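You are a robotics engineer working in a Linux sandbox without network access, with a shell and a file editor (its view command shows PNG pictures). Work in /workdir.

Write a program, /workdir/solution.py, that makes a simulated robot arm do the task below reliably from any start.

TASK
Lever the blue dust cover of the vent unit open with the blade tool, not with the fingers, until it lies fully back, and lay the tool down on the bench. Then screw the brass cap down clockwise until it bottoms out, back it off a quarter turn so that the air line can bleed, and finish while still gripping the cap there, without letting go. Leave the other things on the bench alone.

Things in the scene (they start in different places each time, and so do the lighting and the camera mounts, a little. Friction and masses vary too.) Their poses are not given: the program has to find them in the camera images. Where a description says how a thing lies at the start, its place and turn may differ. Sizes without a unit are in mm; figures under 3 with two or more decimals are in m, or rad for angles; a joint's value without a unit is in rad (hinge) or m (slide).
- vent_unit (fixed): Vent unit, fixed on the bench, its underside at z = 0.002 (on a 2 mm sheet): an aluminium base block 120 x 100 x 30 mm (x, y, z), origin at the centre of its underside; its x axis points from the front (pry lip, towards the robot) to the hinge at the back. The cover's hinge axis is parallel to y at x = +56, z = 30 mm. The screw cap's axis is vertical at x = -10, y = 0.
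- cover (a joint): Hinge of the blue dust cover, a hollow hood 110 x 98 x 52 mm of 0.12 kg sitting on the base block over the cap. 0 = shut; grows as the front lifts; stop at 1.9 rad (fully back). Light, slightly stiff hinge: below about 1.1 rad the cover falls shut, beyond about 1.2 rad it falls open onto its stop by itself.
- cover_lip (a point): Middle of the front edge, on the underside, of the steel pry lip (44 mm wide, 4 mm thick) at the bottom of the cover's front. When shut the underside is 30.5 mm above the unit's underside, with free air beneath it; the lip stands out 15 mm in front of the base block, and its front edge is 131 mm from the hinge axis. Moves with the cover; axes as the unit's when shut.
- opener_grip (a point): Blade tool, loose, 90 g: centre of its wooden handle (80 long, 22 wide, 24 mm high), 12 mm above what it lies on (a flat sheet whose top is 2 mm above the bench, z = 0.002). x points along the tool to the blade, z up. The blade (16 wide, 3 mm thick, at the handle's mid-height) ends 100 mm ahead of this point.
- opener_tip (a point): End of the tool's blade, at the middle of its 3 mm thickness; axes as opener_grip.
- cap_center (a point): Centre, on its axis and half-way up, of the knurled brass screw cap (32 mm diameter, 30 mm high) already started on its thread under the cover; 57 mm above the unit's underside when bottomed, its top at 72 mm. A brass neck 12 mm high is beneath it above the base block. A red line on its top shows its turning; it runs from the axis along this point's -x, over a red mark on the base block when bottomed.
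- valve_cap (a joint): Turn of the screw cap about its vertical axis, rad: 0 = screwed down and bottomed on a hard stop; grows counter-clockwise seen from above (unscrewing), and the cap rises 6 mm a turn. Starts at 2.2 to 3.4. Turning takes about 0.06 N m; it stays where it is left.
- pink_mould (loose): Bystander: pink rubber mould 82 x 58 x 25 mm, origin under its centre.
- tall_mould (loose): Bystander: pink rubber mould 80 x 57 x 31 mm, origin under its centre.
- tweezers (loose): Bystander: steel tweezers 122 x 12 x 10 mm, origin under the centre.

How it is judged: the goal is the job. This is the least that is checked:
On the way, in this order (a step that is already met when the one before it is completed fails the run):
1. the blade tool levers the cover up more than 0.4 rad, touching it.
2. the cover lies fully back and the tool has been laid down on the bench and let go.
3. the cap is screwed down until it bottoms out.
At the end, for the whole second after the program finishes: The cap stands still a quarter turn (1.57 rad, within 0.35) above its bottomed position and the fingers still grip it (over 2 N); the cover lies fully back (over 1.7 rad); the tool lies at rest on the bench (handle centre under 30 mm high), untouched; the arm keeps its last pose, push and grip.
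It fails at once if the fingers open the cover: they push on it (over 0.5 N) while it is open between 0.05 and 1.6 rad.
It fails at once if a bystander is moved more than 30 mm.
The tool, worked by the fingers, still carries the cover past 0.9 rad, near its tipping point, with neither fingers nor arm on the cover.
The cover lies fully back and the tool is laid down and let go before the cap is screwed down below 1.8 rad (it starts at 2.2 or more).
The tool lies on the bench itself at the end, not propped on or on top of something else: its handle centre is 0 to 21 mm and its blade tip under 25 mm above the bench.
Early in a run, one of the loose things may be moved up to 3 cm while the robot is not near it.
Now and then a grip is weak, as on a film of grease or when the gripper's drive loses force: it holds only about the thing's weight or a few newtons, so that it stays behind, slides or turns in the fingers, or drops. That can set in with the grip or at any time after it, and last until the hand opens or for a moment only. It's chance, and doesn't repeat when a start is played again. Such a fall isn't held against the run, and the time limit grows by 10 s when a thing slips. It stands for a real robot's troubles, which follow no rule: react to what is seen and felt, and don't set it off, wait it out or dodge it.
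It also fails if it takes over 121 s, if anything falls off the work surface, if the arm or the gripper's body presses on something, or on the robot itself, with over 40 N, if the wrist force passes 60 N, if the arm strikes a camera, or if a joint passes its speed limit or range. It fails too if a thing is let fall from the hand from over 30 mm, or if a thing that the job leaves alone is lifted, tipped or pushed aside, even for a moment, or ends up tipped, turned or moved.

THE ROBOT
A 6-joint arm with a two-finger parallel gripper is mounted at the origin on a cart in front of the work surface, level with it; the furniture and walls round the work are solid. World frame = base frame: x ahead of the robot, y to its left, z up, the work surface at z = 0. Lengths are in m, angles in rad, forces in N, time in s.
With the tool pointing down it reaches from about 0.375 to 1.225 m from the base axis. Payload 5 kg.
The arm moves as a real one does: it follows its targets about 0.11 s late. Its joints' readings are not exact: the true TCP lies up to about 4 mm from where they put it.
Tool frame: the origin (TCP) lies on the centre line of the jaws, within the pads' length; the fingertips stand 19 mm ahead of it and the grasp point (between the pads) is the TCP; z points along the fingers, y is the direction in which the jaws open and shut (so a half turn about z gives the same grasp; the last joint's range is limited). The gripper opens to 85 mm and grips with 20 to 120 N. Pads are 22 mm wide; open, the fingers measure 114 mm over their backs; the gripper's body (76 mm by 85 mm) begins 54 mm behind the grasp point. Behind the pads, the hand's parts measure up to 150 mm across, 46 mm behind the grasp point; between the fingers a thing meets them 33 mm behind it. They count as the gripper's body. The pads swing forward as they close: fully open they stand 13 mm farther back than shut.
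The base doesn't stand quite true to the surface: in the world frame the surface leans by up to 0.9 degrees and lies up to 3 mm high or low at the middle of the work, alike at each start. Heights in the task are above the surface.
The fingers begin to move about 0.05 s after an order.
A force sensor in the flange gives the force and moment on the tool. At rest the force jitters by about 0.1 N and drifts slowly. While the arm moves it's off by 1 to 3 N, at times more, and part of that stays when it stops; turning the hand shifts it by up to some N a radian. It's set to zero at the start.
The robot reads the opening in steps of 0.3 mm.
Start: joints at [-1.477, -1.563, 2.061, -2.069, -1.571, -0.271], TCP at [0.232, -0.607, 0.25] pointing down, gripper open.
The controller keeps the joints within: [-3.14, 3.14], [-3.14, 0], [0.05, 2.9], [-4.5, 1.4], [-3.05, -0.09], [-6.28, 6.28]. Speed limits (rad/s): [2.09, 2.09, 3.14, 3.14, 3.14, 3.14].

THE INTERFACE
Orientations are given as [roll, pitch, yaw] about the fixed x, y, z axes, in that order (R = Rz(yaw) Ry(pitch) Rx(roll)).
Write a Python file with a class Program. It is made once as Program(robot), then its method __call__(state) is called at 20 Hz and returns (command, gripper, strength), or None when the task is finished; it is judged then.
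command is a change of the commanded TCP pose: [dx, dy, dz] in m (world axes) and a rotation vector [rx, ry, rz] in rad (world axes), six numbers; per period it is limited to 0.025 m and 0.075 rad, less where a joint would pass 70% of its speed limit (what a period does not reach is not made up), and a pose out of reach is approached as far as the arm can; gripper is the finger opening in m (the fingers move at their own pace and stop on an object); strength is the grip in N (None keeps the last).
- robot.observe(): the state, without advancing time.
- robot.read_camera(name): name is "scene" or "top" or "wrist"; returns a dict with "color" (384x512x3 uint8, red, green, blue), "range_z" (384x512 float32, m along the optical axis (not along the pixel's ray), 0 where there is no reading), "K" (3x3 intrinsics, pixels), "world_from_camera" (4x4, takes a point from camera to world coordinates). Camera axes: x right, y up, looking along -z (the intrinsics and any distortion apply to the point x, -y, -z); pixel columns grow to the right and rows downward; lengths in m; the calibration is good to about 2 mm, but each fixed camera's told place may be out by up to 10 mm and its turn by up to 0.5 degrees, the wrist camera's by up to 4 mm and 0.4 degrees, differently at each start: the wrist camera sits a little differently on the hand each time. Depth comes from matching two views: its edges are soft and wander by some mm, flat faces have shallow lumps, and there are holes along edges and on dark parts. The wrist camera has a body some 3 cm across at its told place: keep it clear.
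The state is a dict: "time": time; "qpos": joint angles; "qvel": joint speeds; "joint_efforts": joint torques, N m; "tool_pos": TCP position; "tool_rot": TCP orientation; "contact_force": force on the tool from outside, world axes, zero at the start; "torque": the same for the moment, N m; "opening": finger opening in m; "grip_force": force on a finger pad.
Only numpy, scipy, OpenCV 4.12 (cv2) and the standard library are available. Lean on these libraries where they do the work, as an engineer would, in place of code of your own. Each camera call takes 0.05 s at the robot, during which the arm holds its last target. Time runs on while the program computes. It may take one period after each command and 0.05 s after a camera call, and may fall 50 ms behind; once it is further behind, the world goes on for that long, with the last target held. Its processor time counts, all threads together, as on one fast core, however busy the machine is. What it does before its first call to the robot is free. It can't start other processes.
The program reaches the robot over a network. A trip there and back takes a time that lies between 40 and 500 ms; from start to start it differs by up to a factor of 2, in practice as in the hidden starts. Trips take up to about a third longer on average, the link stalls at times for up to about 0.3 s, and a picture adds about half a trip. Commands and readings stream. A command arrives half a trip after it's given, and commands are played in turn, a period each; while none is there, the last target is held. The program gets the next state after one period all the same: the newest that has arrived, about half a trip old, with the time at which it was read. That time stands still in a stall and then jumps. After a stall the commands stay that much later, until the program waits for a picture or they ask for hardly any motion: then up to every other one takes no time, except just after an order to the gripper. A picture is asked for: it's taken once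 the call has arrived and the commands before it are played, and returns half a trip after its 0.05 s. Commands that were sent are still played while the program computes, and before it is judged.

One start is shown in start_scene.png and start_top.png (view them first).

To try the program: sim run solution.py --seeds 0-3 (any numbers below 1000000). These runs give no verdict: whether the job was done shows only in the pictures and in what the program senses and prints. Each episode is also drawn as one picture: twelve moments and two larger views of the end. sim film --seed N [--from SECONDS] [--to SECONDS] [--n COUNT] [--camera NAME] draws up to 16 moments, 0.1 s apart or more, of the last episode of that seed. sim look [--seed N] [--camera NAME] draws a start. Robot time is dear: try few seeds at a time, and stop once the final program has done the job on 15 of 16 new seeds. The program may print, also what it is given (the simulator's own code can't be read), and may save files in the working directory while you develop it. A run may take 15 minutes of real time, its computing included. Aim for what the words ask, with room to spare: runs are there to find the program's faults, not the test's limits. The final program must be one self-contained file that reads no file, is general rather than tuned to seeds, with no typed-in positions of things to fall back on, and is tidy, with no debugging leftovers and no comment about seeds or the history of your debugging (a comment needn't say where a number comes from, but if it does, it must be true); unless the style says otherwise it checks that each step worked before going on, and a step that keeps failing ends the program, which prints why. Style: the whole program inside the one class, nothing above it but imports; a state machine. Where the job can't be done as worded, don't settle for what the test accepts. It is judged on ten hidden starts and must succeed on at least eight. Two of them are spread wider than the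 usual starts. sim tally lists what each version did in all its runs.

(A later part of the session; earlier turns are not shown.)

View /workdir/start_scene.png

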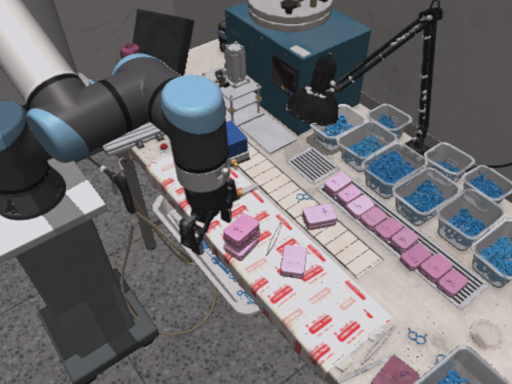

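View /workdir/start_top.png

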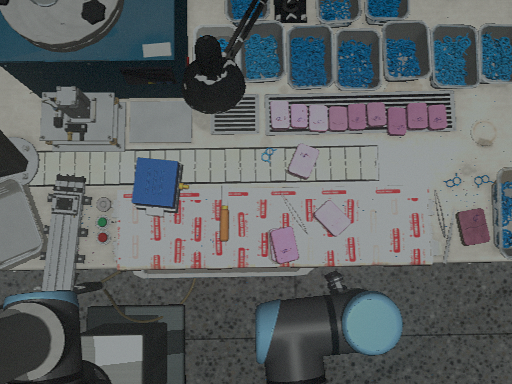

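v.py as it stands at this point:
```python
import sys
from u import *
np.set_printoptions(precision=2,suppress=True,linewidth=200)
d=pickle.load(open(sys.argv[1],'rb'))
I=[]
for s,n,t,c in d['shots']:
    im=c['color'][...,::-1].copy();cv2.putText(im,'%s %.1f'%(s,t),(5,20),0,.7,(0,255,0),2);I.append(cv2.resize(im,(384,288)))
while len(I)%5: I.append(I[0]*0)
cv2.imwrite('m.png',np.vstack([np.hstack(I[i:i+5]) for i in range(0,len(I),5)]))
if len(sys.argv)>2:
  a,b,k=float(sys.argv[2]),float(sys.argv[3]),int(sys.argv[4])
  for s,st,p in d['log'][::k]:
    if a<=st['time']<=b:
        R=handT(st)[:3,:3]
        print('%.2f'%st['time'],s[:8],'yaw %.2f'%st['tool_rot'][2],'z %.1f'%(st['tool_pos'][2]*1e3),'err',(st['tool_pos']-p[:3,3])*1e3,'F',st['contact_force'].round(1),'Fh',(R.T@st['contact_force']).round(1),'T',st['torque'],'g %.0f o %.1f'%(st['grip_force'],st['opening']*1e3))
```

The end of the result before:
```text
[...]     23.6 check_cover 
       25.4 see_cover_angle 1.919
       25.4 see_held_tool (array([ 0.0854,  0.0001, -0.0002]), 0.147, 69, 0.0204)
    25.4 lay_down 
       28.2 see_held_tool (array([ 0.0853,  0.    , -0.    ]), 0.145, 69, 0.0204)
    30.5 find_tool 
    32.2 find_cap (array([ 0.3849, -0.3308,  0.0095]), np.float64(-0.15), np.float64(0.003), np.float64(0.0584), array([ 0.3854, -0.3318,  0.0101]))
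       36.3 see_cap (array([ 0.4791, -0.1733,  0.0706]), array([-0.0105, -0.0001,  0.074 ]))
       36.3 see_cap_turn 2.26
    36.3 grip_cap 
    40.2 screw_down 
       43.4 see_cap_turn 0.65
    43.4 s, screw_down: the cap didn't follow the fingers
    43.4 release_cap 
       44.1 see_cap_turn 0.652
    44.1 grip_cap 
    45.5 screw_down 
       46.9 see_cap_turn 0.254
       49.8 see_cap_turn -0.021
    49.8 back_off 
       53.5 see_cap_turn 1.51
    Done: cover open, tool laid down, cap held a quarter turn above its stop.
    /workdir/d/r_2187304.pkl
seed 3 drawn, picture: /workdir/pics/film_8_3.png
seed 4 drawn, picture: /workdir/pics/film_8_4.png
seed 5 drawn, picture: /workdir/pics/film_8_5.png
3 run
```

```bash
cd /workdir; python3 v.py d/r_2187304.pkl 39.5 54 5 | cut -c1-170;echo;  python3 v.py d/r_2187563.pkl 9.5 14 3 | cut -c1-170; sim film --seed 4 --from 9.5 --to 14.5 --n 12 --camera wrist; sim film --seed 5 --from 15 --to 26 --n 12
```

```text
39.56 grip_cap yaw -2.24 z 58.6 err [-0.01  0.01 -0.  ] F [ 3.9 -0.9  0.6] Fh [-1.7 -3.6 -0.6] T [-0.06 -0.24 -0.03] g 0 o 56.0
39.79 grip_cap yaw -2.24 z 58.6 err [-0.  0.  0.] F [ 3.8 -1.1  0.3] Fh [-1.5 -3.7 -0.3] T [-0.07 -0.25 -0.03] g 0 o 52.5
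40.05 grip_cap yaw -2.24 z 58.9 err [ 0.36 -0.29  0.29] F [ 6.6 -2.6  1.8] Fh [-2.  -6.8 -1.8] T [-0.49 -0.95 -0.02] g 37 o 31.3
40.31 screw_do yaw -2.24 z 58.9 err [ 0.34 -0.28  0.32] F [ 6.9 -2.8  1.6] Fh [-2.1 -7.2 -1.6] T [-0.49 -0.94 -0.02] g 37 o 31.3
40.56 screw_do yaw -2.25 z 58.9 err [ 0.32 -0.28  0.43] F [ 6.5 -2.3  2.2] Fh [-2.3 -6.5 -2.2] T [-0.47 -0.92  0.04] g 37 o 31.3
40.80 screw_do yaw -2.33 z 58.8 err [ 0.32 -0.27  0.49] F [ 7.  -3.   2.1] Fh [-2.6 -7.2 -2.1] T [-0.51 -0.96  0.04] g 37 o 31.3
41.05 screw_do yaw -2.48 z 58.6 err [ 0.32 -0.28  0.5 ] F [ 7.5 -4.   1.3] Fh [-3.5 -7.8 -1.3] T [-0.64 -1.06  0.06] g 37 o 31.3
41.29 screw_do yaw -2.63 z 58.5 err [ 0.32 -0.28  0.51] F [ 8.4 -4.6  0.2] Fh [-5.  -8.1 -0.2] T [-0.78 -1.14  0.08] g 37 o 31.3
41.55 screw_do yaw -2.79 z 58.4 err [ 0.31 -0.28  0.51] F [ 8.4 -6.5  0.7] Fh [-5.6 -9.  -0.7] T [-0.9  -1.12  0.1 ] g 37 o 31.3
41.81 screw_do yaw -2.95 z 58.2 err [ 0.3  -0.29  0.5 ] F [ 8.5 -6.3  0.2] Fh [-7.1 -7.8 -0.2] T [-1.05 -1.04  0.11] g 37 o 31.3
42.05 screw_do yaw -3.10 z 58.1 err [ 0.29 -0.3   0.51] F [ 8.  -7.2  1.2] Fh [-7.6 -7.5 -1.1] T [-1.14 -0.91  0.15] g 37 o 31.3
42.28 screw_do yaw 3.04 z 57.9 err [ 0.27 -0.3   0.51] F [ 6.3 -7.9  0.7] Fh [-7.1 -7.2 -0.7] T [-1.25 -0.73  0.16] g 37 o 31.3
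42.55 screw_do yaw 2.88 z 57.8 err [ 0.26 -0.3   0.5 ] F [ 5.5 -7.9  1.6] Fh [-7.3 -6.2 -1.6] T [-1.32 -0.53  0.19] g 37 o 31.3
42.80 screw_do yaw 2.72 z 57.6 err [ 0.24 -0.29  0.49] F [ 4.6 -9.7  2.4] Fh [-8.1 -7.  -2.4] T [-1.33 -0.32  0.21] g 37 o 31.3
43.06 screw_do yaw 2.56 z 57.5 err [ 0.22 -0.29  0.39] F [ 4.8 -8.7  2.7] Fh [-8.8 -4.6 -2.7] T [-1.33 -0.1   0.24] g 37 o 31.3
43.29 screw_do yaw 2.44 z 57.3 err [ 0.2  -0.25  0.26] F [ 3.5 -9.8  4.1] Fh [-9.  -5.3 -4. ] T [-1.23  0.06  0.27] g 37 o 31.3
43.89 release_ yaw 2.44 z 57.3 err [ 0.2  -0.3   0.25] F [ 3.2 -8.3  4.3] Fh [-7.9 -4.2 -4.3] T [-0.91  0.06  0.25] g 37 o 31.3
44.46 grip_cap yaw 2.44 z 57.1 err [-0.01  0.01 -0.  ] F [ 4.5 -6.7  0.3] Fh [-7.8 -2.1 -0.3] T [-0.43 -0.26  0.21] g 0 o 56.0
44.68 grip_cap yaw 2.44 z 57.1 err [-0.    0.01  0.02] F [ 4.6 -6.9  0.4] Fh [-8.  -2.3 -0.4] T [-0.43 -0.26  0.21] g 0 o 56.0
44.96 grip_cap yaw 2.44 z 57.0 err [-0.01  0.01 -0.01] F [ 4.4 -7.  -0. ] Fh [-7.9 -2.4  0. ] T [-0.43 -0.26  0.21] g 0 o 56.0
45.18 grip_cap yaw 2.44 z 57.0 err [-0.  0. -0.] F [ 4.1 -6.8  0.2] Fh [-7.5 -2.5 -0.2] T [-0.44 -0.26  0.2 ] g 0 o 50.0
45.44 grip_cap yaw 2.44 z 57.1 err [-0.01 -0.09  0.1 ] F [ 0.5 -6.6  6. ] Fh [-4.7 -4.6 -6. ] T [-0.29  0.81  0.19] g 37 o 31.3
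45.70 screw_do yaw 2.44 z 57.1 err [ 0.02 -0.1   0.13] F [ 0.7 -6.5  6.1] Fh [-4.8 -4.5 -6. ] T [-0.3   0.79  0.2 ] g 37 o 31.3
45.95 screw_do yaw 2.42 z 57.1 err [ 0.04 -0.1   0.25] F [ 0.7 -6.   6.5] Fh [-4.5 -4.  -6.5] T [-0.34  0.72  0.25] g 36 o 31.3
46.19 screw_do yaw 2.32 z 57.0 err [ 0.06 -0.1   0.3 ] F [ 1.9 -7.1  5. ] Fh [-6.5 -3.4 -5. ] T [-0.44  0.52  0.29] g 36 o 31.3
46.45 screw_do yaw 2.14 z 56.9 err [ 0.06 -0.1   0.19] F [ 2.5 -7.5  3.8] Fh [-7.7 -2.  -3.8] T [-0.5   0.35  0.31] g 36 o 31.3
46.70 screw_do yaw 2.05 z 56.8 err [ 0.08 -0.09  0.1 ] F [ 1.6 -8.3  3.4] Fh [-8.1 -2.3 -3.4] T [-0.53  0.25  0.31] g 36 o 31.3
47.28 screw_do yaw 2.03 z 56.8 err [ 0.08 -0.09  0.09] F [ 2.6 -7.8  2.1] Fh [-8.2 -1.2 -2.1] T [-0.53 -0.    0.31] g 36 o 31.3
47.54 screw_do yaw 2.03 z 56.8 err [ 0.09 -0.08  0.11] F [ 3.  -7.3  2.9] Fh [-7.8 -0.6 -2.9] T [-0.52 -0.01  0.32] g 36 o 31.3
47.79 screw_do yaw 2.02 z 56.8 err [ 0.1  -0.07  0.13] F [ 3.  -8.1  2.5] Fh [-8.6 -0.8 -2.5] T [-0.53 -0.09  0.32] g 36 o 31.3
48.05 screw_do yaw 1.99 z 56.7 err [ 0.1  -0.06  0.13] F [ 3.2 -7.9  1.9] Fh [-8.5 -0.2 -1.9] T [-0.53 -0.17  0.32] g 36 o 31.3
48.28 screw_do yaw 1.95 z 56.7 err [ 0.11 -0.06  0.14] F [ 3.6 -7.5  1.7] Fh [-8.3  0.6 -1.7] T [-0.53 -0.22  0.33] g 36 o 31.3
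48.53 screw_do yaw 1.91 z 56.7 err [ 0.12 -0.06  0.14] F [ 3.  -8.2  1.3] Fh [-8.7  0.  -1.3] T [-0.54 -0.27  0.33] g 36 o 31.3
48.80 screw_do yaw 1.87 z 56.7 err [ 0.13 -0.05  0.14] F [ 3.4 -8.   0.7] Fh [-8.7  0.9 -0.7] T [-0.51 -0.33  0.33] g 36 o 31.3
49.03 screw_do yaw 1.84 z 56.6 err [ 0.14 -0.05  0.14] F [ 3.  -7.6  1. ] Fh [-8.2  0.9 -1. ] T [-0.48 -0.37  0.33] g 36 o 31.3
49.27 screw_do yaw 1.80 z 56.6 err [ 0.14 -0.04  0.14] F [ 3.4 -7.6  1.1] Fh [-8.2  1.6 -1.1] T [-0.47 -0.43  0.34] g 36 o 31.3
49.53 screw_do yaw 1.76 z 56.6 err [ 0.14 -0.04  0.13] F [ 3.1 -8.2  1.1] Fh [-8.7  1.5 -1.1] T [-0.49 -0.38  0.77] g 36 o 31.3
49.77 screw_do yaw 1.73 z 56.5 err [ 0.17 -0.03  0.1 ] F [ 2.4 -8.1  2.3] Fh [-8.4  1.1 -2.3] T [-0.53 -0.28  1.34] g 36 o 31.3
50.39 back_off yaw 1.72 z 56.5 err [ 0.18 -0.03  0.06] F [ 2.7 -8.3  1.8] Fh [-8.7  1.4 -1.8] T [-0.53 -0.37  1.39] g 36 o 31.3
50.64 back_off yaw 1.75 z 56.6 err [ 0.17 -0.02 -0.06] F [ 3.3 -7.3  0.8] Fh [-7.7  2.  -0.8] T [-0.44 -0.57  0.86] g 36 o 31.3
50.88 back_off yaw 1.86 z 56.6 err [ 0.16 -0.02 -0.12] F [ 5.  -7.6  0.1] Fh [-8.7  2.6 -0.1] T [-0.35 -0.76  0.22] g 36 o 31.3
51.14 back_off yaw 2.02 z 56.8 err [ 0.14 -0.02 -0.12] F [ 4.9 -7.9  1.1] Fh [-9.2  1.  -1.1] T [-0.35 -0.78  0.2 ] g 36 o 31.3
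51.37 back_off yaw 2.16 z 56.9 err [ 0.14 -0.02 -0.13] F [ 5.2 -6.9 -0.5] Fh [-8.6  0.4  0.5] T [-0.29 -0.77  0.18] g 36 o 31.3
51.62 back_off yaw 2.32 z 57.1 err [ 0.12 -0.03 -0.14] F [ 6.  -5.5  1.4] Fh [-8.1  0.6 -1.4] T [-0.27 -0.76  0.16] g 36 o 31.3
51.88 back_off yaw 2.48 z 57.2 err [ 0.12 -0.03 -0.12] F [ 6.2 -5.8  0.1] Fh [-8.5 -0.8 -0.1] T [-0.24 -0.72  0.13] g 36 o 31.3
52.13 back_off yaw 2.64 z 57.4 err [ 0.11 -0.04 -0.13] F [ 5.3 -4.8  1. ] Fh [-7.  -1.7 -1. ] T [-0.2 -0.7  0.1] g 36 o 31.3
52.39 back_off yaw 2.80 z 57.5 err [ 0.11 -0.04 -0.12] F [ 6.5 -4.8  0.8] Fh [-7.8 -2.3 -0.8] T [-0.16 -0.68  0.07] g 36 o 31.3
52.63 back_off yaw 2.96 z 57.7 err [ 0.09 -0.04 -0.13] F [ 5.7 -4.5  0.3] Fh [-6.4 -3.4 -0.3] T [-0.08 -0.63  0.05] g 36 o 31.3
52.88 back_off yaw 3.11 z 57.8 err [ 0.08 -0.07 -0.08] F [ 6.6 -3.5  1.2] Fh [-6.7 -3.3 -1.2] T [-0.11 -0.55  0.02] g 36 o 31.3
53.13 back_off yaw -3.04 z 58.0 err [ 0.07 -0.09  0.03] F [ 5.8 -3.6  0.6] Fh [-5.4 -4.2 -0.6] T [-0.17 -0.49  0.01] g 36 o 31.3
53.39 back_off yaw -2.99 z 58.0 err [ 0.07 -0.11  0.07] F [ 6.3 -3.7  1.2] Fh [-5.7 -4.6 -1.2] T [-0.28 -0.44  0.  ] g 36 o 31.3
53.98 back_off yaw -2.99 z 58.0 err [ 0.08 -0.1   0.08] F [ 5.7 -4.3  1.2] Fh [-4.9 -5.1 -1.2] T [-0.42 -0.37 -0.  ] g 36 o 31.3
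54.00 back_off yaw -2.99 z 58.0 err [ 0.08 -0.1   0.07] F [ 5.5 -4.5  0.8] Fh [-4.8 -5.3 -0.8] T [-0.42 -0.37 -0.  ] g 36 o 31.3

9.51 grasp_to yaw -0.25 z 22.5 err [-0.01  0.    0.  ] F [ 4.6 -2.3  0.7] Fh [ 4.9  1.  -1.5] T [-0.15 -0.42  0.04] g 0 o 40.0
9.66 grasp_to yaw -0.25 z 22.7 err [ 0.06 -0.12  0.15] F [ 4.7 -4.2  5.8] Fh [ 4.7  2.9 -6.6] T [-0.43 -0.19  0.1 ] g 69 o 20.4
9.81 grasp_to yaw -0.25 z 22.8 err [ 0.16 -0.24  0.25] F [ 5.4 -2.   4.5] Fh [ 5.   0.6 -5.3] T [-0.04 -0.29  0.04] g 69 o 20.4
9.93 grasp_to yaw -0.25 z 22.7 err [ 0.07 -0.12 -2.37] F [ 4.9 -2.1 -0.7] Fh [ 5.3  0.8 -0.1] T [-0.15 -0.47  0.05] g 15 o 21.8
10.07 grasp_to yaw -0.25 z 22.6 err [ 0.02 -0.04 -9.96] F [ 5.  -2.1  0.5] Fh [ 5.2  0.8 -1.3] T [-0.18 -0.44  0.05] g 3 o 22.0
10.24 grasp_to yaw -0.25 z 23.4 err [ -0.05   0.04 -16.6 ] F [ 4.8 -1.6 -0.8] Fh [5.1 0.3 0.1] T [-0.2  -0.43  0.06] g 3 o 22.0
10.41 grasp_to yaw -0.25 z 29.1 err [ -0.07   0.08 -13.39] F [ 3.9 -1.9 -1.8] Fh [4.5 0.8 1.2] T [-0.12 -0.44  0.05] g 2 o 22.0
10.54 grasp_to yaw -0.25 z 36.4 err [ 0.    0.01 -6.17] F [ 4.4 -2.1 -0.7] Fh [4.8 0.9 0. ] T [-0.08 -0.45  0.04] g 3 o 21.8
10.70 grasp_to yaw -0.25 z 41.6 err [ 0.05 -0.05 -0.95] F [ 5.  -2.1 -0.7] Fh [ 5.4  0.7 -0.1] T [-0.08 -0.46  0.04] g 3 o 21.5
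11.21 grasp_to yaw -0.25 z 43.0 err [ 0.45  0.13 -0.39] F [ 4.5 -3.1  5.9] Fh [ 4.2  1.8 -6.5] T [-0.37 -0.16  0.09] g 4 o 14.7
11.36 grasp_to yaw -0.25 z 43.0 err [ 0.74  1.23 -1.85] F [ 4.6 -3.3  5.7] Fh [ 4.4  2.  -6.4] T [-0.35 -0.19  0.09] g 4 o 14.7
11.49 grasp_to yaw -0.25 z 43.2 err [ 0.65  1.21 -1.76] F [ 5.  -2.9  2.7] Fh [ 5.1  1.5 -3.5] T [-0.32 -0.32  0.08] g 2 o 14.7
11.65 grasp_to yaw -0.25 z 44.3 err [ 0.17  0.51 -0.69] F [ 5.1 -2.2 -1. ] Fh [5.6 0.9 0.2] T [-0.13 -0.43  0.05] g 0 o 4.6
11.81 grasp_to yaw -0.25 z 44.9 err [0.01 0.03 0.33] F [ 5.4 -1.9 -0.2] Fh [ 5.7  0.5 -0.6] T [-0.13 -0.43  0.05] g 0 o 0.0
11.97 grasp_to yaw -0.25 z 45.0 err [-0.   -0.01  2.17] F [ 4.9 -2.3 -0.6] Fh [ 5.4  1.  -0.2] T [-0.13 -0.43  0.04] g 0 o 0.0
12.08 grasp_to yaw -0.25 z 44.9 err [ 0.   -0.01  2.95] F [ 5.3 -2.  -0.7] Fh [ 5.7  0.6 -0.1] T [-0.14 -0.43  0.05] g 0 o 0.0
12.26 grasp_to yaw -0.25 z 43.7 err [ 0.01 -0.02  1.72] F [ 5.3 -1.1 -0.3] Fh [ 5.4 -0.3 -0.5] T [-0.13 -0.42  0.05] g 0 o 0.0
12.41 grasp_to yaw -0.25 z 42.5 err [ 0.06 -0.16  0.53] F [ 2.1  0.5 11.5] Fh [  0.3  -1.1 -11.6] T [ 0.71  0.75 -0.02] g 5 o -0.0
12.57 grasp_to yaw -0.25 z 42.4 err [ 0.15 -0.33  0.48] F [ 1.9  0.8 12.4] Fh [ -0.1  -1.2 -12.5] T [ 0.76  0.8  -0.02] g 6 o -0.0
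12.71 grasp_to yaw -0.25 z 42.4 err [ 0.16 -0.34  0.48] F [ 1.9  1.  12. ] Fh [ -0.1  -1.5 -12.1] T [ 0.77  0.81 -0.03] g 6 o -0.0
12.84 grasp_to yaw -0.25 z 42.4 err [ 0.15 -0.33  0.48] F [ 2.   0.8 12.2] Fh [  0.1  -1.3 -12.3] T [ 0.76  0.81 -0.02] g 6 o -0.0
12.99 grasp_to yaw -0.25 z 42.4 err [ 0.16 -0.33  0.48] F [ 2.3  1.2 12.3] Fh [  0.2  -1.7 -12.4] T [ 0.76  0.8  -0.02] g 6 o -0.0
13.16 grasp_to yaw -0.25 z 42.4 err [ 0.16 -0.33  0.48] F [ 2.3  1.  12. ] Fh [  0.2  -1.6 -12.2] T [ 0.76  0.8  -0.02] g 6 o -0.0
13.30 grasp_to yaw -0.25 z 42.4 err [ 0.16 -0.34  0.48] F [ 1.9  0.9 12.4] Fh [ -0.1  -1.3 -12.5] T [ 0.77  0.81 -0.02] g 6 o -0.0
13.46 grasp_to yaw -0.25 z 42.4 err [ 0.16 -0.33  0.48] F [ 2.  1. 12.] Fh [ -0.   -1.5 -12.1] T [ 0.77  0.81 -0.02] g 6 o -0.0
13.60 grasp_to yaw -0.25 z 42.4 err [ 0.16 -0.33  0.48] F [ 1.9  1.1 12.4] Fh [ -0.2  -1.6 -12.5] T [ 0.77  0.81 -0.02] g 6 o -0.0
13.76 grasp_to yaw -0.25 z 42.6 err [ 0.32 -0.75  0.68] F [ 3.9 -5.1  8.5] Fh [ 3.8  3.9 -9.1] T [-0.78  0.1   0.15] g 4 o 10.9
13.90 grasp_to yaw -0.25 z 42.3 err [ 0.16 -0.34  0.31] F [ 5.  -1.8 -0. ] Fh [ 5.2  0.5 -0.7] T [-0.15 -0.4   0.05] g 0 o 32.1
picture: /workdir/pics/part_0_4.png
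picture: /workdir/pics/part_1_5.png
```

View /workdir/pics/part_0_4.png

View /workdir/pics/part_1_5.png

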